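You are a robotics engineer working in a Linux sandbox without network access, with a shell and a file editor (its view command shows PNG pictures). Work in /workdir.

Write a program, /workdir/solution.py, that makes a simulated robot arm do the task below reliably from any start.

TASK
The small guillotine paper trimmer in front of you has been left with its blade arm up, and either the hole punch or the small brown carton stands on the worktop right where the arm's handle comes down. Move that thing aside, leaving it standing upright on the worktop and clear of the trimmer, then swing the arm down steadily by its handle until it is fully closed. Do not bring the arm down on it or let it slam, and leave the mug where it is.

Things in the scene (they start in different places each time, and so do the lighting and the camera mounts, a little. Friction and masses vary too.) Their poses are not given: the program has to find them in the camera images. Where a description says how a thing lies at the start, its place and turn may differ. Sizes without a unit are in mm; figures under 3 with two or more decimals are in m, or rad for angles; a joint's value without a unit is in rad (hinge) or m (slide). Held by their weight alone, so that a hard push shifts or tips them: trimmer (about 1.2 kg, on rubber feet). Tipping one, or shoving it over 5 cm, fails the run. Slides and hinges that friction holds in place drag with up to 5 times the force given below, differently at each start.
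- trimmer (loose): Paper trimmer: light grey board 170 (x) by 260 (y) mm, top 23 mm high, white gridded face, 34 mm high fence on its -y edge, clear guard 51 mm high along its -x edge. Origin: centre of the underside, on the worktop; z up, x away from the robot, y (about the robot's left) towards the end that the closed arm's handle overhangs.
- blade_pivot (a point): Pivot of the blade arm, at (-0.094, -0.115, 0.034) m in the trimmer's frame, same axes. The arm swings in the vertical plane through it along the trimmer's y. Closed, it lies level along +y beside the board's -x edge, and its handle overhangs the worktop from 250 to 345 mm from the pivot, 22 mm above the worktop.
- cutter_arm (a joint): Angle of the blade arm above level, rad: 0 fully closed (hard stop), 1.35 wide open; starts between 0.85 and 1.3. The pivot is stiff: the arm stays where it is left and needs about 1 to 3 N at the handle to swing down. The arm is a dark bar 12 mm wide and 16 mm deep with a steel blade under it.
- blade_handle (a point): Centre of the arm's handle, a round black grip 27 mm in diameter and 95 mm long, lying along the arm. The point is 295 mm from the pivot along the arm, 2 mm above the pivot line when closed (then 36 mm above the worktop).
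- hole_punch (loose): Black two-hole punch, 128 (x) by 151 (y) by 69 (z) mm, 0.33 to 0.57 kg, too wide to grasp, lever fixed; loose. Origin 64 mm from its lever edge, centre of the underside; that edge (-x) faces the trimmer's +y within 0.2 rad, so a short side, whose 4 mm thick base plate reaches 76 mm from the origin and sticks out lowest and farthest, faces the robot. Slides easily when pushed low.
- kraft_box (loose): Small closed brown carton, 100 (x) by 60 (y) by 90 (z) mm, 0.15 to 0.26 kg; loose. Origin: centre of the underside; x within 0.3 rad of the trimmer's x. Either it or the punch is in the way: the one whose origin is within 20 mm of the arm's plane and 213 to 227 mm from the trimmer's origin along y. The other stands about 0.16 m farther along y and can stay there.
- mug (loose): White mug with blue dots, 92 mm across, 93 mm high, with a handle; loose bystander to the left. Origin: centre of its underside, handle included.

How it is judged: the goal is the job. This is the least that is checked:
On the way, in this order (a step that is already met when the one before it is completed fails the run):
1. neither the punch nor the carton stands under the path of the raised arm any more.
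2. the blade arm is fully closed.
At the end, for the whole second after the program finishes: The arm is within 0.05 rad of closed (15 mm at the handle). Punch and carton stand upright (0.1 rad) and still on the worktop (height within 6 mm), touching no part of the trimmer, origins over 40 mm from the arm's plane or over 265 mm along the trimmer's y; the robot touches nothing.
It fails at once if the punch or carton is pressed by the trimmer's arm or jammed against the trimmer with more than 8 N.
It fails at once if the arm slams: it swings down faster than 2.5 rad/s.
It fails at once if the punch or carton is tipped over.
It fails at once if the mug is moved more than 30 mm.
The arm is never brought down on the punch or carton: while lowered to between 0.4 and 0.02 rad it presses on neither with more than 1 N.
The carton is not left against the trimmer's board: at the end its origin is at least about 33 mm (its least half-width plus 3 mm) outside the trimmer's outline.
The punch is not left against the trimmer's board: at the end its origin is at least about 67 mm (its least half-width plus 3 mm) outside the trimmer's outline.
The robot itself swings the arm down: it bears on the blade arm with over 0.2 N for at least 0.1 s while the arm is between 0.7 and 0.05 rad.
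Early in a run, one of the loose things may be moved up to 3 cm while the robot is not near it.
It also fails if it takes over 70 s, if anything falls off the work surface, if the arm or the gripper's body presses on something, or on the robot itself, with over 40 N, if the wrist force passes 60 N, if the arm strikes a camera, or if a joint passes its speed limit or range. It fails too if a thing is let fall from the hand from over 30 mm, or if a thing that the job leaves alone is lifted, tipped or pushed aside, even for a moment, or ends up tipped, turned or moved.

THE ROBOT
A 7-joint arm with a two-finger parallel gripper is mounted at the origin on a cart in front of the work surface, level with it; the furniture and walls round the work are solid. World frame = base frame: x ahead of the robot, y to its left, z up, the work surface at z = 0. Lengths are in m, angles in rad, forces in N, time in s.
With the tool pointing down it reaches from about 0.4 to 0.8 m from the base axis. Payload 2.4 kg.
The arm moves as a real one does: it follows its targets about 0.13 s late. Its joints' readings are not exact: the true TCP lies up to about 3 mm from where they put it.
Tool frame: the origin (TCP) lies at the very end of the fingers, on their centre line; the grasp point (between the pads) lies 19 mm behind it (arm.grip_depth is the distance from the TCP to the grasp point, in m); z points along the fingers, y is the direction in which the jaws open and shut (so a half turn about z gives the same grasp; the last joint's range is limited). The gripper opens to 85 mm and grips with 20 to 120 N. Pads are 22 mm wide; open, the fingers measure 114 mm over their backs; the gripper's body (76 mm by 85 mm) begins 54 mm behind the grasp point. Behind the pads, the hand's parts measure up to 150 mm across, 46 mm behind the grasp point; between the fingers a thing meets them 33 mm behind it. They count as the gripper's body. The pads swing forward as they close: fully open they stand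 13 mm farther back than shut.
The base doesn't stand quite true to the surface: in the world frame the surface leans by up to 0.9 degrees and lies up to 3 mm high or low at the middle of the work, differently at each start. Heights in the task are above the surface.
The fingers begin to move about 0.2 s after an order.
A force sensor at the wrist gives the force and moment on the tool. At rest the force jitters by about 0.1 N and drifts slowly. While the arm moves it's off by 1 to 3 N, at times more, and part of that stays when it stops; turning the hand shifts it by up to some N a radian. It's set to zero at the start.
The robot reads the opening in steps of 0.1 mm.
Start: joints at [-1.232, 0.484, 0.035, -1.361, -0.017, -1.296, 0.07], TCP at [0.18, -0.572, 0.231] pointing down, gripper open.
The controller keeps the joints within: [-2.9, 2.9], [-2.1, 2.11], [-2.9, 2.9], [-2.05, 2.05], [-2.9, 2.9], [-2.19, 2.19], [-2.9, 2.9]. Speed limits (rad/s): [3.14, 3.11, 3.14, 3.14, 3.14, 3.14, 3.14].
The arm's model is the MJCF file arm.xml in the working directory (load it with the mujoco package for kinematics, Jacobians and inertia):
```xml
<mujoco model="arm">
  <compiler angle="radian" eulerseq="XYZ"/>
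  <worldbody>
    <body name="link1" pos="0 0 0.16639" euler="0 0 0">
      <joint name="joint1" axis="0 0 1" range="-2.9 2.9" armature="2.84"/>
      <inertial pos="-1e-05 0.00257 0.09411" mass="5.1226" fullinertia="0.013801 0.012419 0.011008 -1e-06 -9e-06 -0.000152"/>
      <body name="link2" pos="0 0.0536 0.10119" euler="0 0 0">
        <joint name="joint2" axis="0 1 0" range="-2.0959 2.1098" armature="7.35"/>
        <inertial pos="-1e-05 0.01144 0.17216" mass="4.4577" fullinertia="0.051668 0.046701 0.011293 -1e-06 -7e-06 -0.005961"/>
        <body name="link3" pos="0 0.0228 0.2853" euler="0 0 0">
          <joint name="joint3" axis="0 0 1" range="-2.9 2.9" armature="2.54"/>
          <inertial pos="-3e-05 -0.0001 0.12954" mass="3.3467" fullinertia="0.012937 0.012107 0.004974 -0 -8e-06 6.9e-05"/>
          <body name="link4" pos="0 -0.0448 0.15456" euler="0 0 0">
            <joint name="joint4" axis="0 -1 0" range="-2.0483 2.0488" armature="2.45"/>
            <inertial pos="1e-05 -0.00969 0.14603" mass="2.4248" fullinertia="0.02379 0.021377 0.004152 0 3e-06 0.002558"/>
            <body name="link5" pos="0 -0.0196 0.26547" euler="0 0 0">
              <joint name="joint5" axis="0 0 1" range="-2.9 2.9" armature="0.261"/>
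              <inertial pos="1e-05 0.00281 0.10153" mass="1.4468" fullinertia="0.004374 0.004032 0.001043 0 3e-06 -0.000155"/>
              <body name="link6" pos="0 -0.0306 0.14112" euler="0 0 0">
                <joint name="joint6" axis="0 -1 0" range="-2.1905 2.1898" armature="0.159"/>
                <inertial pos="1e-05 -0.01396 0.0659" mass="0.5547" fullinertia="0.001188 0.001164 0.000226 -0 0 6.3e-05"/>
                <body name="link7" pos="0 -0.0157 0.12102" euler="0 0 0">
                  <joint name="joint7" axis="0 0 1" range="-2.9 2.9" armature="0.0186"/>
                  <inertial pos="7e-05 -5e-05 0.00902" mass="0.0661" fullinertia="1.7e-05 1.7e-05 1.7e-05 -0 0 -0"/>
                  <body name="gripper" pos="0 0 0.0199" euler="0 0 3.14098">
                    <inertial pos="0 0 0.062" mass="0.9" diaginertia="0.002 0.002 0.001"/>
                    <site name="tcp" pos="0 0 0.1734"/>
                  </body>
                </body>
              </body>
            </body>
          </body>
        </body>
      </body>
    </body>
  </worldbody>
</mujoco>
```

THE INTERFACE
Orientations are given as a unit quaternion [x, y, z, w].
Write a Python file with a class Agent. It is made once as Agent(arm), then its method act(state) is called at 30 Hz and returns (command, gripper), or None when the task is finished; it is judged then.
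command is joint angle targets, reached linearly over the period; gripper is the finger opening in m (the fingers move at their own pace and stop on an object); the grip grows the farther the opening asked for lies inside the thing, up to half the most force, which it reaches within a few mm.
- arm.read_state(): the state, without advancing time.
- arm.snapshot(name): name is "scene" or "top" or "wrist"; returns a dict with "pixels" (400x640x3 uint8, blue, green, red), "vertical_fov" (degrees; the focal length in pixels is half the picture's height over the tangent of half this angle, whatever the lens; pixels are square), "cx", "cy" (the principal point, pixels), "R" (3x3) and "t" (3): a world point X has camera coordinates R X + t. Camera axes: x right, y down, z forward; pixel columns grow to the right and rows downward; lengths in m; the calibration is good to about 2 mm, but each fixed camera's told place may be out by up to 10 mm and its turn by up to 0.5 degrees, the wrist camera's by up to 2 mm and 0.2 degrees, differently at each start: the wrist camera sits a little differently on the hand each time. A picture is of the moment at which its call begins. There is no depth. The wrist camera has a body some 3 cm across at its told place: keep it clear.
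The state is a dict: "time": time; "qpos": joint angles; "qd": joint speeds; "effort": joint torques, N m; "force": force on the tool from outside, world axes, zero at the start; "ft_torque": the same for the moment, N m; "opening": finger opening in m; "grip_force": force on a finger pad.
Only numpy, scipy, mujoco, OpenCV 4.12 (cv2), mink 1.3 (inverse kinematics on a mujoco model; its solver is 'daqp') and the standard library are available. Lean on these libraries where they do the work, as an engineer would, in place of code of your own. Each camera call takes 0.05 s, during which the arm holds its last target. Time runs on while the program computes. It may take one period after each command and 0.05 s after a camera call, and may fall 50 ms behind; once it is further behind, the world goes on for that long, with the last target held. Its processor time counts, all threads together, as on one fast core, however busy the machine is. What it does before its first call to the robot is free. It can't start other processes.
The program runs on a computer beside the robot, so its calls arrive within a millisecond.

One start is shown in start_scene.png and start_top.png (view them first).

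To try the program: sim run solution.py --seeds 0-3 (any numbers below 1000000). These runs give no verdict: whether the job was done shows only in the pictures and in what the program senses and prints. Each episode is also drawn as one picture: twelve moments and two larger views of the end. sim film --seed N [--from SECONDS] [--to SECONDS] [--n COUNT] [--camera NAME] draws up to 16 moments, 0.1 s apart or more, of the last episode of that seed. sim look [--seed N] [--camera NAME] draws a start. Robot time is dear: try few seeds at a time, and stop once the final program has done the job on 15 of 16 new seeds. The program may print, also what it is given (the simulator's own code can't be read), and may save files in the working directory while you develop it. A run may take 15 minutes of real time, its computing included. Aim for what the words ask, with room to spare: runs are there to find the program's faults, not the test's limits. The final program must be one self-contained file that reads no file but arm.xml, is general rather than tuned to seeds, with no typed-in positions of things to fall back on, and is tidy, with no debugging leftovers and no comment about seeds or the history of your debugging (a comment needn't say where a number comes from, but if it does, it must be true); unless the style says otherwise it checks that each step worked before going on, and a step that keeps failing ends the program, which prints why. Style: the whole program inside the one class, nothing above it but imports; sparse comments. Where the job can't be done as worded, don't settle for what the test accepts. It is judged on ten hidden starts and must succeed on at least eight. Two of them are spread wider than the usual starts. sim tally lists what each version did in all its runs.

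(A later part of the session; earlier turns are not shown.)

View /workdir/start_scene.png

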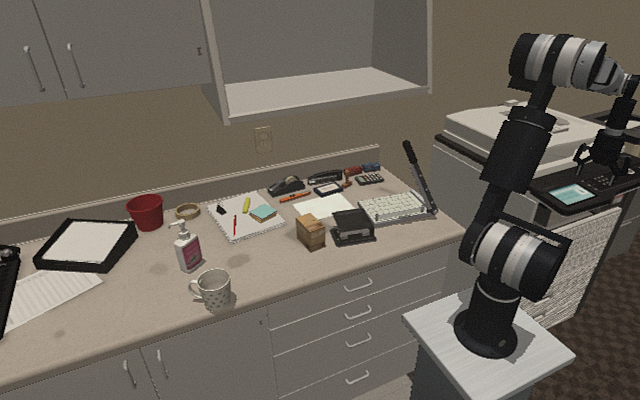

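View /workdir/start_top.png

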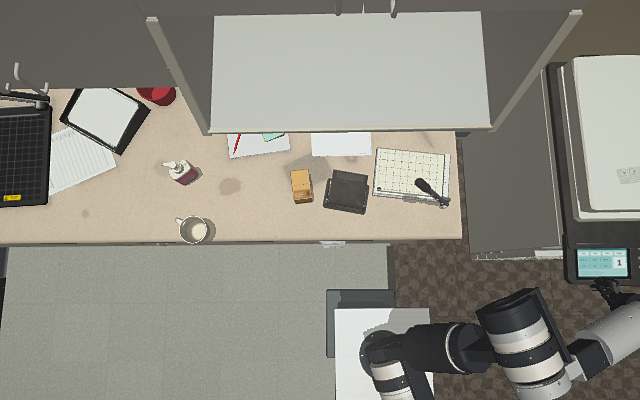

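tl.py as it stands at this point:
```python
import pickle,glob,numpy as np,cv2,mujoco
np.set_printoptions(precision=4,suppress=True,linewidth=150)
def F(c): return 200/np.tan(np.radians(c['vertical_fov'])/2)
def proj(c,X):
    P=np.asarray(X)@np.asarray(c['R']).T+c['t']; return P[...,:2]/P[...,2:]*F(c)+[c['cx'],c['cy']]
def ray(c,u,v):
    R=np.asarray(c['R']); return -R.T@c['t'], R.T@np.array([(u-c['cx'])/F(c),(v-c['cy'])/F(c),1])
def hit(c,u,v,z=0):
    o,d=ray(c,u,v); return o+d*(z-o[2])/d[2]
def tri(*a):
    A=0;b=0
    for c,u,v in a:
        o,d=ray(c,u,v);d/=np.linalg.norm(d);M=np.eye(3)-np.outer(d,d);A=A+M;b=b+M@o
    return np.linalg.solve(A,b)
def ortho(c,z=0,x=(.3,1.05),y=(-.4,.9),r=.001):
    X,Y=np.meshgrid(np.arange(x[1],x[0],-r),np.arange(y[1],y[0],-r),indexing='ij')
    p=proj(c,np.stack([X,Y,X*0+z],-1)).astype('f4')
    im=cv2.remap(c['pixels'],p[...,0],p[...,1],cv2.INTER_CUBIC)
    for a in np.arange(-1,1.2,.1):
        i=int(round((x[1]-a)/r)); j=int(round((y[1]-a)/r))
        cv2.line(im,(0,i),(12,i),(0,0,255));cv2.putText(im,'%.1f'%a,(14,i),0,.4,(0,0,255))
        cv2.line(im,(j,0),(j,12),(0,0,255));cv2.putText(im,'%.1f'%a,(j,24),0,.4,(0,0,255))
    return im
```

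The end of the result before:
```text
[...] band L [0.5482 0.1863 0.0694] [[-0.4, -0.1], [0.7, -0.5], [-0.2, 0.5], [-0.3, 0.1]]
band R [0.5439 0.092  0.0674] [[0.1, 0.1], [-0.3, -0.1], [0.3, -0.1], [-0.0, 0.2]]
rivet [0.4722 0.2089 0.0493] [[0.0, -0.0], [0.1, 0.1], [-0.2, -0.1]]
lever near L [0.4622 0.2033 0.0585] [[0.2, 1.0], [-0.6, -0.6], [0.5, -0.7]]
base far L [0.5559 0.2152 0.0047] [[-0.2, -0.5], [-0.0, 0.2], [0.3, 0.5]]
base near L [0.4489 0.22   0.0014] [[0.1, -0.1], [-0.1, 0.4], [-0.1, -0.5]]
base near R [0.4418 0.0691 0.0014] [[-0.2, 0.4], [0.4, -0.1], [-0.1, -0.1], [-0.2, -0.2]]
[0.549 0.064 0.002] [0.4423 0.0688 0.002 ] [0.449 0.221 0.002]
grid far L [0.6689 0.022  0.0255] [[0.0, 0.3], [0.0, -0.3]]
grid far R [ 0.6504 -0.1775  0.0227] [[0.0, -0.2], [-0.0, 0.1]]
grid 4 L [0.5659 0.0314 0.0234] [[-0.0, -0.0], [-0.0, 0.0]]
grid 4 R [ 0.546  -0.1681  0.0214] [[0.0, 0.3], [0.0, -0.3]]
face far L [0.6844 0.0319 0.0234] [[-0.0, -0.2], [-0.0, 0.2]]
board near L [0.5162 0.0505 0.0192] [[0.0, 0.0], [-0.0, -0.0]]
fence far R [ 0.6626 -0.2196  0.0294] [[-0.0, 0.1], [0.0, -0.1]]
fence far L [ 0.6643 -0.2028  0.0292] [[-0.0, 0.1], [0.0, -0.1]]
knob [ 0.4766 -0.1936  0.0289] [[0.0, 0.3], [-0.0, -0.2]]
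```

```bash
cd /workdir; python -c "
from tl import *
w=pickle.load(open('d/s17.pkl','rb'))['w']
ey=np.array([.0923,.9957,0]);ex=np.array([.9957,-.0923,0]);o=np.array([.5162,.0505,0])+.085*ex-.13*ey
r=.00025
xs=np.arange(.11,-.12,-r);ys=np.arange(.15,-.15,-r)
out=[]
for i in (0,1,2):
  X=o+xs[:,None,None]*ex+ys[None,:,None]*ey;X[...,2]=.023+.012*ys[None,:]*1
  p=proj(w[i],X).astype('f4');im=cv2.remap(w[i]['pixels'],p[...,0],p[...,1],cv2.INTER_CUBIC);out.append(im)
  g=im.mean(2)
  from scipy.signal import find_peaks
  a=np.median(g[:,(ys>-.08)&(ys<.11)],1);b=np.median(g[(xs>-.05)&(xs<.075)],0)
  print('x',xs[find_peaks(-a,prominence=4)[0]]);print('y',ys[find_peaks(-b,prominence=4)[0]])
  for v in np.arange(-.14,.15,.01):
    k=int((.11-v)/r);cv2.line(im,(0,k),(15,k),(0,0,255));cv2.putText(im,'%d'%round(v*1e3),(16,k),0,.4,(0,0,255))
    k=int((.15-v)/r);cv2.line(im,(k,0),(k,15),(0,0,255));cv2.putText(im,'%d'%round(v*1e3),(k,26),0,.4,(0,0,255))
cv2.imwrite('m.png',np.vstack(out[:2]))
"

```

View /workdir/m.png

```text
x [ 0.0852  0.0702  0.0442  0.018  -0.008  -0.0253 -0.0343 -0.0603 -0.0685 -0.0813 -0.087 ]
y [ 0.1297  0.116   0.0907  0.0657  0.0407  0.0157  0.0037 -0.0018 -0.006  -0.0073 -0.0098 -0.0348 -0.0603 -0.085  -0.1093 -0.124  -0.1288]
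x [ 0.0847  0.07    0.044   0.0177 -0.0083 -0.0345 -0.0608 -0.068  -0.0815 -0.0875]
y [ 0.1337  0.1165  0.0912  0.0662  0.0407  0.0155 -0.0088 -0.034  -0.059  -0.084  -0.109  -0.1275]
x [ 0.0852  0.0705  0.0442  0.0182 -0.008  -0.034  -0.0655 -0.074  -0.0813 -0.0878]
y [ 0.1402  0.129   0.1167  0.0915  0.0667  0.0412  0.0165 -0.0085 -0.0335 -0.0585 -0.0835 -0.1098]
```

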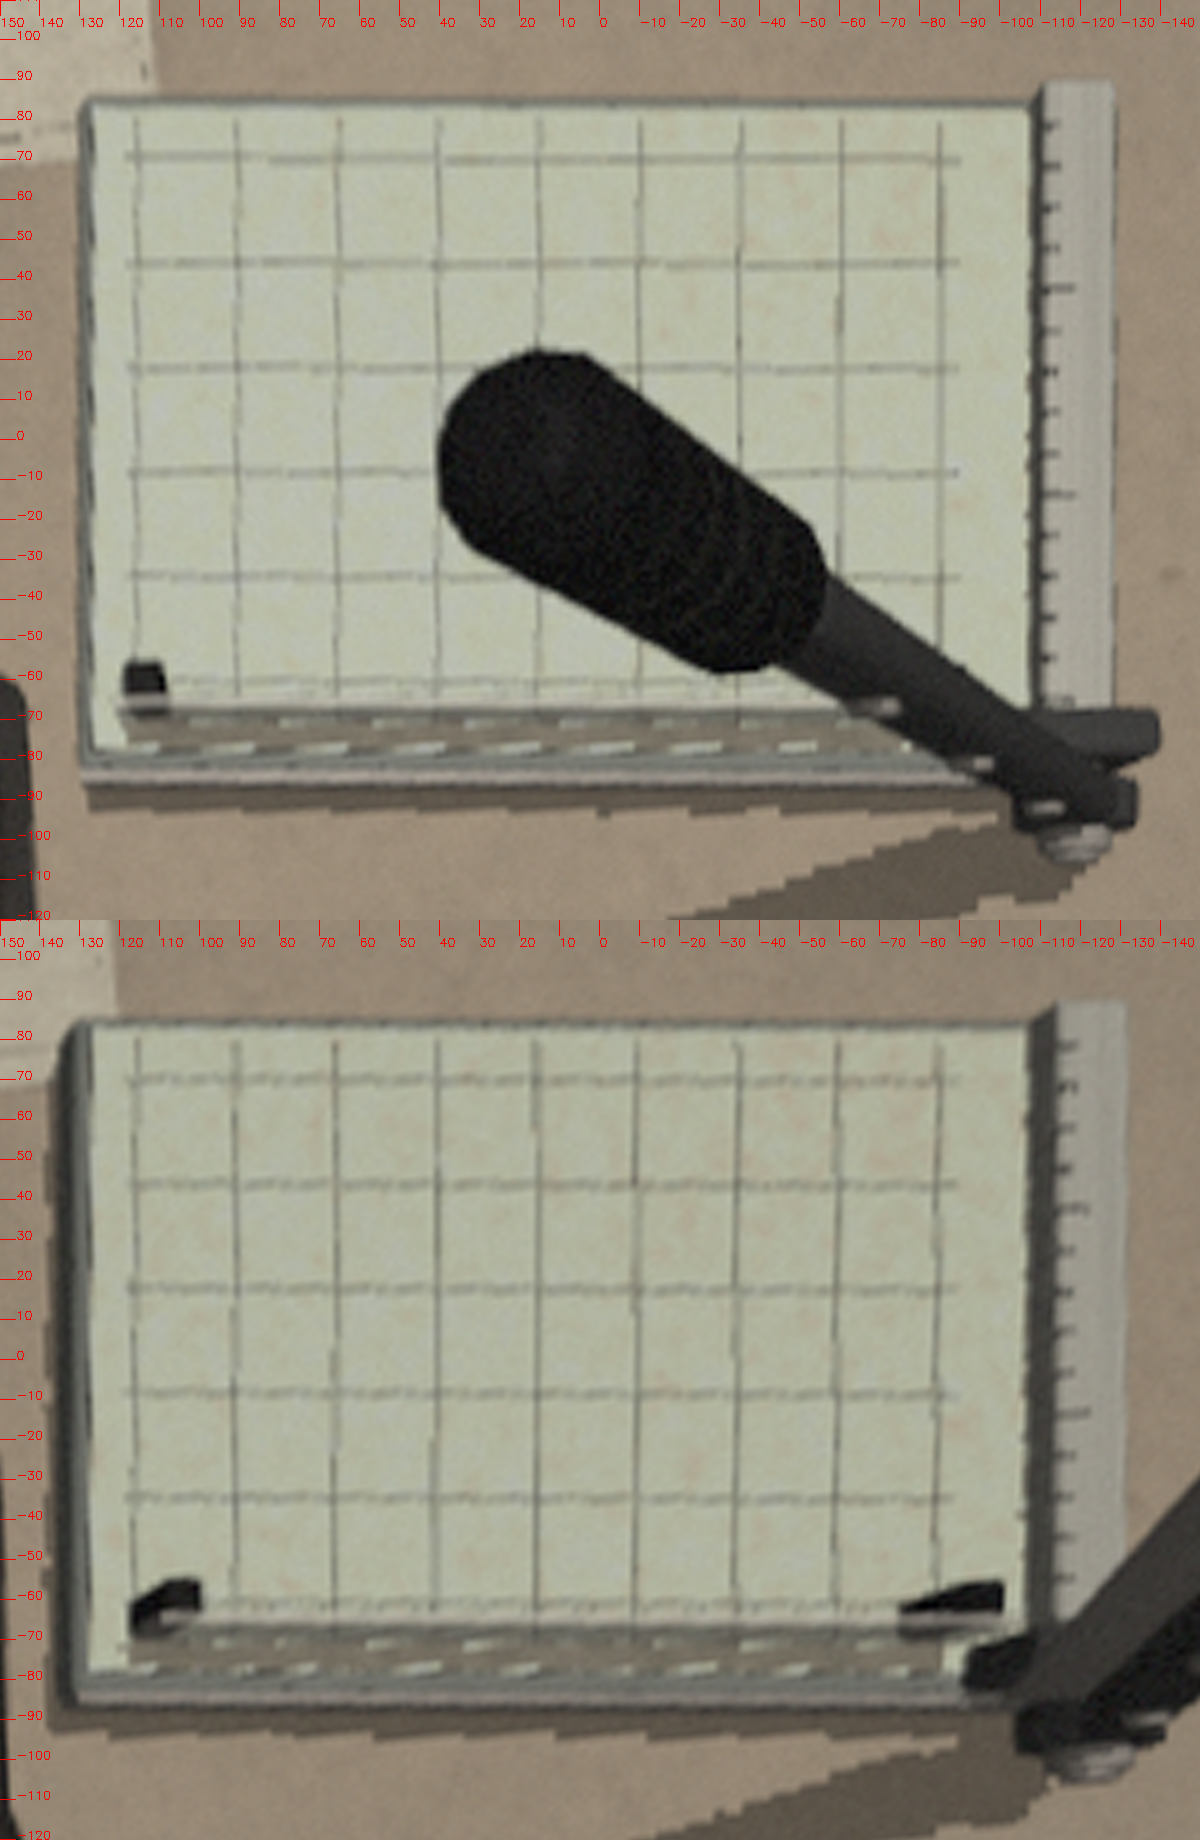

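```bash
cd /workdir; cat > head.py <<'E'
from types import SimpleNamespace

import cv2
import mink
import mujoco
import numpy as np
from scipy.ndimage import map_coordinates
from scipy.optimize import least_squares
from scipy.spatial.transform import Rotation


class Agent:
    """Moves the punch or carton from under the trimmer's handle, then closes the blade arm.

    Poses are 4x4 matrices in the world frame. The steps are generators that yield once a period.
    """

    class Failed(Exception):
        pass

    DT = 1 / 30
    OPEN = 0.085
    PIVOT = np.array([-0.094, -0.115, 0.034])
    HANDLE = np.array([0.0, 0.295, 0.002])
    BOARD = (0.085, 0.130, 0.023)
    GRID_X = 0.0685 - 0.0261 * np.arange(6)
    GRID_Y = 0.115 - 0.025 * np.arange(9)
    REACHABLE = (0.38, 0.78, -0.25, 0.62)
    FINGER_ROW = 278
    PLANAR = (0, 1, 5)

    def __init__(self, arm):
        cv2.setNumThreads(1)
        self.arm = arm
        self.model = mujoco.MjModel.from_xml_path("arm.xml")
        self.config = mink.Configuration(self.model)
        self.tcp_task = mink.FrameTask("tcp", "site", 1.0, 0.3, lm_damping=1e-3)
        self.posture = mink.PostureTask(self.model, [0, 0, 3e-3, 0, 0, 0, 0])
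        self.posture.set_target(np.zeros(7))
        self.limits = [mink.ConfigurationLimit(self.model, min_distance_from_limits=0.03)]
        self.shapes = self.make_shapes()
        self.surface = np.eye(4)
        self.things = {}
        self.jaws = self.OPEN
        self.steps = self.job()

    def act(self, state):
        self.state = state
        try:
            next(self.steps)
        except StopIteration:
            return None
        except self.Failed as why:
            print("Stopped:", why)
            return None
        return self.q.copy(), self.jaws

    # Geometry

    @staticmethod
    def pose(position=(0, 0, 0), turn=(0, 0, 0)):
        T = np.eye(4)
        T[:3, :3] = Rotation.from_rotvec(turn).as_matrix()
        T[:3, 3] = position
        return T

    @staticmethod
    def apply(T, points):
        return np.asarray(points) @ T[:3, :3].T + T[:3, 3]

    @staticmethod
    def planar(frame, T):
        local = np.linalg.solve(frame, T)
        return np.array([local[0, 3], local[1, 3], np.arctan2(local[1, 0], local[0, 0])])

    def flat(self, frame, x, y, yaw):
        return frame @ self.pose((x, y, 0), (0, 0, yaw))

    def blade(self, angle):
        return self.hinge @ self.pose(turn=(angle, 0, 0))

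    @staticmethod
    def make_shapes():
        """Convex parts of each thing, as vertices. The punch's lever points along its +x here."""
        def prism(profile, half_width):
            return np.array([(x, y, z) for x, z in profile for y in (-half_width, half_width)])

        ring = np.linspace(0, 2 * np.pi, 16, endpoint=False) + np.pi / 16
        plate = [(-0.0105 + 0.0455 * np.sign(c) + 0.008 * c, 0.0675 * np.sign(s) + 0.008 * s, z)
                 for c, s in zip(np.cos(ring), np.sin(ring)) for z in (0, 0.004)]
        lever = prism([(0.064, 0.064), (0.038, 0.069), (-0.051, 0.058)], 0.0605)
        cheeks = prism([(-0.057, 0.004), (-0.055, 0.05), (-0.045, 0.058), (-0.03, 0.057),
                        (0.03, 0.004)], 0.066)
        grip = [(r * np.cos(a), y, 0.002 + r * np.sin(a)) for a in ring
                for y, r in ((0.25, 0.011), (0.256, 0.0135), (0.335, 0.0135), (0.342, 0.01), (0.345, 0.005))]
        bar = [(x, y, z) for x in (-0.008, 0.008) for y in (-0.015, 0.25) for z in (-0.025, 0.01)]
        return {"carton": [prism([(-0.05, 0), (0.05, 0), (0.05, 0.09), (-0.05, 0.09)], 0.03)],
                "punch": [np.array(plate), lever, cheeks],
                "handle": [np.array(grip)], "bar": [np.array(bar)]}

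    # Vision

    def snap(self, name):
        shot = self.arm.snapshot(name)
        f = 200 / np.tan(np.radians(shot["vertical_fov"]) / 2)
        K = np.array([[f, 0, shot["cx"]], [0, f, shot["cy"]], [0, 0, 1]])
        R, t = np.asarray(shot["R"]), np.asarray(shot["t"])
        view = SimpleNamespace(P=K @ np.c_[R, t], R=R, eye=-R.T @ t)
        view.usable = np.ones((400, 640), np.uint8)
        if name == "wrist":
            view.usable[self.FINGER_ROW:] = 0
        x0, x1, y0, y1 = self.REACHABLE
        work = np.zeros_like(view.usable)
        area = self.pose((x0, y0, 0))
        cv2.warpPerspective(np.ones((round((y1 - y0) * 200), round((x1 - x0) * 200)), np.uint8),
                            self.homography(view, area, 0.005), (640, 400), work, cv2.INTER_NEAREST)
        view.work = work & view.usable
        bgr = np.log(cv2.GaussianBlur(shot["pixels"].astype(np.float32), (0, 0), 0.7) + 6)
        bgr -= np.median(bgr[::4, ::4][view.work[::4, ::4] > 0], axis=0)
        b, g, r = cv2.split(bgr)
        view.light = (b + g + r) / 3
        view.carton = np.clip(np.minimum(r - b, 2.2 * (g - b)) / 0.4 - 0.2, 0, 1)
        view.dark = np.clip((-view.light - 0.35) / 0.5, 0, 1) * (1 - view.carton)
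        view.paper = (b - r > 0.06) & (view.light > 0.03)
        return view

    @staticmethod
    def homography(view, plane, step):
        return view.P @ plane @ np.array([[step, 0, 0], [0, step, 0], [0, 0, 0], [0, 0, 1]])

    def rectify(self, view, image, plane, size, step):
        return cv2.warpPerspective(image.astype(np.float32), self.homography(view, plane, step),
                                   tuple(round(s / step) for s in size),
                                   flags=cv2.INTER_LINEAR | cv2.WARP_INVERSE_MAP)

    def project(self, view, T, points):
        h = self.apply(view.P @ T, points)
        return h[..., :2] / h[..., 2:]

    def silhouette(self, view, name, T):
        mask = np.zeros_like(view.usable)
        for part in self.shapes[name]:
            hull = cv2.convexHull(np.int32(self.project(view, T, part) * 16))
            cv2.fillConvexPoly(mask, hull, 1, shift=4)
        return mask

    @staticmethod
    def sample(image, pixels, order=1):
        return map_coordinates(image, [pixels[..., 1], pixels[..., 0]], order=order)

    def match(self, view, T, points, normals, image, kernel, least, reach):
        """Looks along each normal for the kernel's best response; returns where the points belong."""
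        pixels = self.project(view, T, points)
        offsets = np.arange(-reach - 2, reach + 2.1, 0.5)
        profiles = self.sample(image, pixels[:, None] + offsets[:, None] * normals[:, None])
        response = cv2.filter2D(profiles, -1, np.float32([kernel]))[:, 3:-3]
        best = 1 + np.argmax(response[:, 1:-1], axis=1)
        before, peak, after = (response[np.arange(len(best)), best + k] for k in (-1, 0, 1))
        shift = np.clip((before - after) / np.minimum(before - 2 * peak + after, -1e-6), -1, 1)
        target = (pixels * normals).sum(1) + offsets[best + 3] + shift / 4
        good = peak > least
        return points[good], normals[good], target[good], len(points)

    def outline_matches(self, view, name, T, reach, hidden):
        points, normals = [], []
        for part in self.shapes[name]:
            pixels = self.project(view, T, part)
            hull = cv2.convexHull(np.float32(pixels), returnPoints=False)[:, 0]
            for i, j in zip(hull, np.roll(hull, -1)):
                d = pixels[j] - pixels[i]
                count = int(np.hypot(*d) / 2.5)
                for k in range(count):
                    points.append(part[i] + (part[j] - part[i]) * (k + 0.5) / count)
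                    normals.append(np.array([d[1], -d[0]]) / np.hypot(*d))
        points, normals = np.array(points), np.array(normals)
        free = cv2.erode(view.usable & (1 - hidden), np.ones((5, 5)), borderValue=0)
        free &= 1 - self.silhouette(view, name, T)
        seen = self.sample(free, self.project(view, T, points) + 2 * normals, 0) > 0
        if seen.sum() < 20:
            return points[:0], normals[:0], np.zeros(0), 1
        image = view.carton if name == "carton" else view.dark
        return self.match(view, T, points[seen], normals[seen], image, (1, 0, 0, 0, -1), 0.2, reach)

    def grid_matches(self, view, T, reach):
        z = self.BOARD[2]
        along_y = [(x, y, z) for x in self.GRID_X[:5] for y in np.arange(-0.08, 0.115, 0.005)]
        along_x = [(x, y, z) for y in self.GRID_Y for x in np.arange(-0.052, 0.075, 0.0052)]
        points = np.array(along_y + along_x)
        ahead = np.array([(0, 1e-3, 0)] * len(along_y) + [(1e-3, 0, 0)] * len(along_x))
        pixels = self.project(view, T, points)
        d = self.project(view, T, points + ahead) - pixels
        normals = d[:, ::-1] * (1, -1) / np.linalg.norm(d, axis=1, keepdims=True)
        free = cv2.erode(view.usable & (view.dark < 0.5), np.ones((11, 11)), borderValue=0)
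        seen = self.sample(free, pixels, 0) > 0
        if seen.sum() < 60:
            return points[:0], normals[:0], np.zeros(0), 1
        return self.match(view, T, points[seen], normals[seen], view.light,
                          (0.5, 0, 0, 0, -1, 0, 0, 0, 0.5), 0.02, reach)

    def refine(self, view, T, freedoms, matches, reaches):
        """Fits the pose's given freedoms to the image; returns it and the share of points that agree."""
        def moved(values):
            step = np.zeros(6)
            step[list(freedoms)] = values
            return T @ self.pose(step[:3], step[3:])

        def errors(values):
            return (self.project(view, moved(values), points) * normals).sum(1) - target

        for reach in reaches:
            points, normals, target, total = matches(T, reach)
            if len(points) < 20:
                return T, 0.0
            fit = least_squares(errors, np.zeros(len(freedoms)), loss="cauchy", f_scale=reach / 4,
                                x_scale="jac", max_nfev=12)
            T = moved(fit.x)
        return T, np.sum(np.abs(fit.fun) < 1.5) / total

    def blob(self, view, name):
        """The thing's mask and rough place: the patch of its colour that is nearest its size."""
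        image, size, height = (view.carton, 0.008, 0.06) if name == "carton" else (view.dark, 0.018, 0.045)
        mask = cv2.morphologyEx(np.uint8(image > 0.5) & view.usable, cv2.MORPH_OPEN, np.ones((5, 5)))
        count, labels, stats, centres = cv2.connectedComponentsWithStats(mask)
        to_plane = np.linalg.inv(self.homography(view, self.surface @ self.pose((0, 0, height)), 1))
        x0, x1, y0, y1 = self.REACHABLE
        found = []
        for i in range(1, count):
            x, y, w = to_plane @ np.append(centres[i], 1)
            area = stats[i, cv2.CC_STAT_AREA] * abs(np.linalg.det(to_plane) / w ** 3)
            place = self.apply(self.surface, (x / w, y / w, 0))
            if x0 < place[0] < x1 and y0 < place[1] < y1 and 0.4 < area / size < 2.5:
                found.append((abs(np.log(area / size)), i, x / w, y / w))
        if not found:
            return None
        _, i, x, y = min(found)
        return np.uint8(labels == i), np.array([x, y])

    def find_thing(self, view, name, hidden):
        found = self.blob(view, name)
        if found is None:
            return None
        mask, place = found
        to_plane = np.linalg.inv(self.homography(view, self.surface @ self.pose((0, 0, 0.05)), 1))

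        def centre(region):
            m = cv2.moments(region & view.usable, True)
            x, y, w = to_plane @ (m["m10"], m["m01"], m["m00"] + 1e-9)
            return np.array([x, y]) / w

        middle, guesses = centre(mask), []
        span = np.pi / 2 if name == "carton" else np.pi
        for yaw in np.arange(-span, span, 0.13):
            place = place + middle - centre(self.silhouette(view, name, self.flat(self.surface, *place, yaw)))
            T = self.flat(self.surface, *place, yaw)
            guesses.append((np.count_nonzero(self.silhouette(view, name, T) & view.usable ^ mask), T))
        guesses.sort(key=lambda guess: guess[0])
        fits = [self.refine(view, T, self.PLANAR,
                            lambda T, reach: self.outline_matches(view, name, T, reach, hidden), (8, 4, 2))
                for _, T in guesses[:3]]
        T, agree = max(fits, key=lambda fit: fit[1])
        self.dbg[name] = agree
        return T if agree > 0.55 else None

    def find_trimmer(self, view, centre, size, turn, freedoms):
        """Searches a patch of worktop for the board's grid and edges, then fits the grid's lines."""
        step = 0.002
        half = np.array(self.BOARD[:2]) + 0.004
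        pattern = np.zeros(np.int32(np.round(2 * half[::-1] / step)), np.float32)
        lines = [((x, -0.088), (x, 0.118)) for x in self.GRID_X]
        lines += [((-0.064, y), (0.078, y)) for y in self.GRID_Y]
        lines += [((x, -0.11), (x, 0.129)) for x in (-0.083, 0.084)]
        lines += [((-0.083, y), (0.084, y)) for y in (-0.11, 0.129)]
        for line in lines:
            a, b = np.int32(np.round((line + half) / step)).tolist()
            cv2.line(pattern, a, b, 1)
        pattern = cv2.GaussianBlur(pattern, (0, 0), 0.8)
        ridges = cv2.morphologyEx(view.light, cv2.MORPH_BLACKHAT, np.ones((7, 7)))
        ridges = np.minimum(ridges, 0.12) * (view.dark < 0.5) * view.usable
        size = np.add(size, 2 * half)
        best = (-np.inf, None)
        for yaw in np.arange(-turn, turn + 1e-6, 0.02):
            corner = self.flat(centre, 0, 0, yaw) @ self.pose((*(-size / 2), 0))
            image = self.rectify(view, ridges, corner @ self.pose((0, 0, self.BOARD[2])), size, step)
            _, score, _, at = cv2.minMaxLoc(cv2.matchTemplate(image, pattern, cv2.TM_CCOEFF))
            if score > best[0]:
                best = (score, self.flat(corner, *(np.multiply(at, step) + half), 0))
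        T, _ = self.refine(view, best[1], self.PLANAR, lambda T, r: self.grid_matches(view, T, r), (5,))
        T, agree = self.refine(view, T, freedoms, lambda T, r: self.grid_matches(view, T, r), (4, 2))
        self.dbg['trimmer'] = agree
        return T if agree > 0.6 else None

    def find_blade(self, view, trimmer):
        """The hinge's pose, shifted sideways onto the handle as seen, and the arm's angle."""
        hinge = trimmer @ self.pose(self.PIVOT)
        core = [(x, y, 0.002) for x in (-0.007, 0, 0.007) for y in np.linspace(0.258, 0.338, 9)]
        core += [(0, y, 0.002) for y in np.linspace(0.04, 0.24, 12)]
        around = [(x, y, 0.002) for x in (-0.021, 0.021) for y in np.linspace(0.27, 0.34, 8)]
        around += [(x, 0.375, 0.002) for x in np.linspace(-0.007, 0.007, 5)]
        dark = view.dark * view.usable

        def likeness(T):
            inside, outside = (self.sample(dark, self.project(view, T, p)).mean() for p in (core, around))
            return inside - 0.7 * outside

        T = max((hinge @ self.pose(turn=(a, 0, 0)) for a in np.arange(-0.04, 1.42, 0.01)), key=likeness)
        T, agree = self.refine(view, T, (0, 3), lambda T, reach: self.outline_matches(
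            view, "handle", T, reach, self.silhouette(view, "bar", T)), (8, 4, 2))
        local = np.linalg.solve(hinge, T)
        self.dbg['blade'] = agree, local[0, 3]
        if agree < 0.5 or abs(local[0, 3]) > 0.008:
            return None
        return hinge @ self.pose((local[0, 3], 0, 0)), np.arctan2(local[2, 1], local[1, 1])

E
cat > off.py <<'E'
from tl import *
import time,sys
src=open('head.py').read()+'''
    def job(self): yield
'''
exec(src)
class A:
    def snapshot(s,n): return s.c
tiles=[]
for s in (4,5,8,11,13,17,20,23):
    d=pickle.load(open(f'd/s{s}.pkl','rb'));a=A();g=Agent(a);g.dbg={}
    a.c=d['top'];v=g.snap('top');print('seed',s,g.blob(v,'carton')[1])
    row=[]
    for i in (1,0,2,3):
        t=time.process_time();a.c=d['w'][i];v=g.snap('wrist');g.dbg={}
        if i==1: T=g.find_trimmer(v,g.pose((.58,.05,0)),(.2,.5),.6,range(6))
        else: T=g.find_trimmer(v,T0,(.08,.08),.2,range(6))
        if T is None: print(i,'none',g.dbg);continue
        if i==1: T0=T;g.surface=T
        b=g.find_blade(v,T);im=a.c['pixels'].copy()
        hid=np.zeros((400,640),'u1')
        if b: g.hinge=b[0];hid=g.silhouette(v,'handle',g.blade(b[1]))
        ms=[hid];o=''
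        for n in('carton','punch'):
            P=g.find_thing(v,n,hid)
            if P is not None: m=g.silhouette(v,n,P);ms.append(m);hid=hid|m;o+=f' {n} {g.planar(T0,P)}'
        print(i,T[:3,3],Rotation.from_matrix(T[:3,:3]).as_rotvec(),b and round(b[1],3),o,{k:np.round(x,4 if k=='blade' else 2).tolist() for k,x in g.dbg.items()},round(time.process_time()-t,2))
        for m in ms: cv2.drawContours(im,cv2.findContours(m,0,1)[0],-1,(0,255,0))
        im[v.paper]=im[v.paper]*(1,.8,.8)
        cv2.polylines(im,[np.int32(g.project(v,T,[(x*.085,y*.13,.023) for x,y in((1,1),(1,-1),(-1,-1),(-1,1))]))],True,(0,0,255))
        row.append(im[:290])
    tiles.append(np.hstack((row*3)[:2]+row[-1:]))
cv2.imwrite('m.png',np.vstack(tiles))
E
python off.py
```

View /workdir/m.png

```text
seed 4 [0.4856 0.2303]
1 [ 0.5434 -0.0038  0.0035] [-0.0047  0.0133 -0.1923] None  carton [-0.0919  0.2181 -0.0111] punch [-0.0626  0.3826 -0.1277] {'trimmer': 1.0, 'blade': [0.0, -0.0], 'carton': 0.98, 'punch': 0.92} 0.22
0 [ 0.5428 -0.0039  0.0049] [ 0.0011  0.0178 -0.1902] 1.274  carton [-0.092   0.2173 -0.0108] punch [-0.0625  0.3821 -0.1325] {'trimmer': 0.99, 'blade': [0.9556, -0.0042], 'carton': 0.75, 'punch': 0.84} 0.17
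2 [ 0.5437 -0.0042  0.0034] [-0.0024  0.0092 -0.1921] None  carton [-0.0918  0.2172 -0.0157] punch [-0.0625  0.3833 -0.1311] {'trimmer': 1.0, 'blade': [0.0, 0.0], 'carton': 0.97, 'punch': 0.96} 0.17
3 [0.5487 0.0205 0.0038] [-0.003   0.0097 -0.1915] None  punch [-0.0624  0.3839 -0.1252] {'trimmer': 0.97, 'blade': [0.0, -0.0], 'carton': 0.12, 'punch': 0.78} 0.19
seed 5 [0.5377 0.4403]
1 [ 0.6045  0.0421 -0.0008] [ 0.0122  0.0065 -0.1243] 0.976  carton [-0.1129  0.3904 -0.1919] punch [-0.1087  0.2179 -0.1802] {'trimmer': 1.0, 'blade': [0.875, -0.0033], 'carton': 0.74, 'punch': 0.95} 0.21
0 [0.6043 0.0414 0.0002] [ 0.0147  0.0082 -0.1227] 0.973  carton [-0.1105  0.4046 -0.149 ] {'trimmer': 0.99, 'blade': [0.7808, -0.0027], 'carton': 0.58, 'punch': 0.13} 0.14
2 [ 0.6053  0.0418 -0.0017] [ 0.0128  0.002  -0.1237] None  carton [-0.1113  0.3897 -0.1526] punch [-0.1072  0.2185 -0.1859] {'trimmer': 1.0, 'blade': [0.0, -0.0], 'carton': 0.8, 'punch': 0.78} 0.16
3 [ 0.6049  0.0423 -0.0011] [ 0.015  -0.0001 -0.1231] None  punch [-0.1084  0.2187 -0.1932] {'trimmer': 1.0, 'blade': [0.0, -0.0], 'carton': 0.43, 'punch': 0.76} 0.18
seed 8 [0.4788 0.4567]
1 [0.608  0.0864 0.0014] [-0.0038  0.0071  0.0511] 0.924  punch [-0.0843  0.2184 -0.0452] {'trimmer': 1.0, 'blade': [0.85, -0.0021], 'punch': 0.98} 0.17
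0 [0.6077 0.0857 0.0026] [0.0005 0.0146 0.0535] 0.913  {'trimmer': 0.99, 'blade': [0.5921, -0.0027], 'carton': 0.24, 'punch': 0.0} 0.15
2 [0.6086 0.0862 0.0008] [-0.0033  0.0032  0.0517] 0.921  carton [-0.1097  0.3824 -0.1409] punch [-0.0841  0.2187 -0.0489] {'trimmer': 1.0, 'blade': [1.0, -0.0011], 'carton': 1.0, 'punch': 0.8} 0.16
3 [0.608  0.0869 0.0013] [-0.0008  0.0046  0.0518] None  carton [-0.1099  0.3827 -0.1412] punch [-0.0847  0.2189 -0.0555] {'trimmer': 1.0, 'blade': [0.0, 0.0], 'carton': 0.83, 'punch': 0.79} 0.17
seed 11 [0.6052 0.3111]
1 [ 0.5922 -0.0774  0.0001] [-0.0066 -0.0034 -0.214 ] None  carton [-0.0594  0.3845  0.0316] punch [-0.1054  0.2265 -0.1435] {'trimmer': 1.0, 'blade': [0.0, 0.0], 'carton': 0.79, 'punch': 0.99} 0.2
0 [ 0.5919 -0.0775  0.0009] [-0.0063 -0.0018 -0.2128] 0.946  punch [-0.1053  0.2251 -0.1456] {'trimmer': 1.0, 'blade': [0.7727, -0.0023], 'carton': 0.27, 'punch': 0.97} 0.17
2 [ 0.5926 -0.0777  0.0005] [-0.0058 -0.0077 -0.2134] None  carton [-0.057   0.3844 -0.0011] punch [-0.1046  0.2266 -0.1502] {'trimmer': 1.0, 'blade': [0.0, 0.0], 'carton': 0.95, 'punch': 0.98} 0.16
3 [ 0.5925 -0.077   0.0004] [-0.0049 -0.0065 -0.2139] None  carton [-0.0569  0.3849 -0.0008] punch [-0.1051  0.227  -0.1552] {'trimmer': 1.0, 'blade': [0.0, 0.0], 'carton': 0.9, 'punch': 0.81} 0.16
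seed 13 [0.4959 0.3526]
1 [0.5624 0.1068 0.003 ] [ 0.0023  0.0147 -0.1321] None  carton [-0.1083  0.2251  0.1954] punch [-0.0602  0.3881 -0.197 ] {'trimmer': 1.0, 'blade': [0.0, 0.0], 'carton': 0.97, 'punch': 0.64} 0.21
0 [0.5625 0.106  0.0024] [ 0.0093  0.0114 -0.1302] 1.193  punch [-0.0604  0.3856 -0.2151] {'trimmer': 1.0, 'blade': [0.6, -0.0025], 'carton': 0.26, 'punch': 0.77} 0.17
2 [0.5629 0.1071 0.0025] [ 0.0009  0.0087 -0.1317] 1.212  carton [-0.1087  0.227   0.1779] punch [-0.0604  0.3911 -0.1943] {'trimmer': 1.0, 'blade': [1.0, -0.0005], 'carton': 0.99, 'punch': 0.58} 0.18
3 [0.5621 0.1077 0.003 ] [ 0.0035  0.0069 -0.1308] None  carton [-0.1095  0.227   0.1785] punch [-0.0631  0.3913 -0.1993] {'trimmer': 1.0, 'blade': [0.0, 0.0], 'carton': 0.96, 'punch': 0.71} 1.25
seed 17 [0.5459 0.3017]
1 [ 0.5901 -0.0851  0.0009] [ 0.0111 -0.001  -0.0961] None  carton [-0.0716  0.3754  0.0797] punch [-0.1045  0.2183  0.0424] {'trimmer': 1.0, 'blade': [0.0, -0.0], 'carton': 0.94, 'punch': 0.88} 0.2
0 [ 0.5897 -0.0859  0.0028] [ 0.0113  0.0046 -0.0948] 1.06  carton [-0.07    0.3749  0.083 ] punch [-0.104   0.2175  0.0459] {'trimmer': 1.0, 'blade': [0.7647, -0.0038], 'carton': 0.65, 'punch': 0.84} 0.17
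2 [ 0.5907 -0.0852  0.0001] [ 0.0111 -0.0044 -0.0957] None  carton [-0.0716  0.3761  0.0389] punch [-0.1044  0.2193  0.0518] {'trimmer': 1.0, 'blade': [0.0, 0.0], 'carton': 0.78, 'punch': 0.8} 0.16
3 [ 0.5899 -0.0843  0.0009] [ 0.0132 -0.0041 -0.0958] None  punch [-0.1052  0.2196  0.0507] {'trimmer': 1.0, 'blade': [0.0, 0.0], 'carton': 0.28, 'punch': 0.73} 0.17
seed 20 [0.5414 0.3461]
1 [ 0.6052 -0.0282  0.005 ] [-0.0107 -0.006  -0.0391] None  carton [-0.0743  0.3823 -0.1332] punch [-0.0973  0.2148  0.1917] {'trimmer': 0.99, 'blade': [0.0, 0.0], 'carton': 0.98, 'punch': 1.0} 0.22
0 [ 0.6044 -0.0284  0.0073] [-0.0078  0.001  -0.0375] 1.093  punch [-0.0966  0.2136  0.2018] {'trimmer': 0.98, 'blade': [0.5, 0.0044], 'punch': 0.96} 0.12
2 [ 0.6055 -0.0283  0.0047] [-0.009  -0.008  -0.0395] None  carton [-0.0738  0.3822 -0.1393] {'trimmer': 0.99, 'blade': [0.0, 0.0], 'carton': 0.93, 'punch': 0.34} 0.16
3 [ 0.6055 -0.0279  0.0053] [-0.0075 -0.0071 -0.0392] None  carton [-0.0728  0.3819 -0.1391] {'trimmer': 0.99, 'blade': [0.0, -0.0], 'carton': 0.99, 'punch': 0.39} 0.18
seed 23 [0.4864 0.1697]
1 [ 0.531  -0.0622  0.0073] [-0.009  -0.0032 -0.1845] None  carton [-0.0904  0.2251 -0.0923] punch [-0.0725  0.3819 -0.1079] {'trimmer': 0.99, 'blade': [0.0, 0.0244], 'carton': 1.0, 'punch': 0.99} 0.2
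0 [ 0.5308 -0.0628  0.0086] [-0.0071  0.0026 -0.1829] 1.148  carton [-0.0902  0.2242 -0.0843] punch [-0.0718  0.3807 -0.1223] {'trimmer': 0.99, 'blade': [1.0, -0.003], 'carton': 1.0, 'punch': 0.91} 0.17
2 [ 0.5313 -0.0624  0.0068] [-0.0077 -0.0062 -0.1841] None  carton [-0.0907  0.2247 -0.0837] punch [-0.0725  0.383  -0.1254] {'trimmer': 1.0, 'blade': [0.0, -0.0043], 'carton': 1.0, 'punch': 0.92} 0.17
3 [ 0.5309 -0.0613  0.0076] [-0.0058 -0.0049 -0.1835] None  punch [-0.073   0.3832 -0.1233] {'trimmer': 1.0, 'blade': [0.0, -0.011], 'carton': 0.28, 'punch': 0.91} 0.18
```

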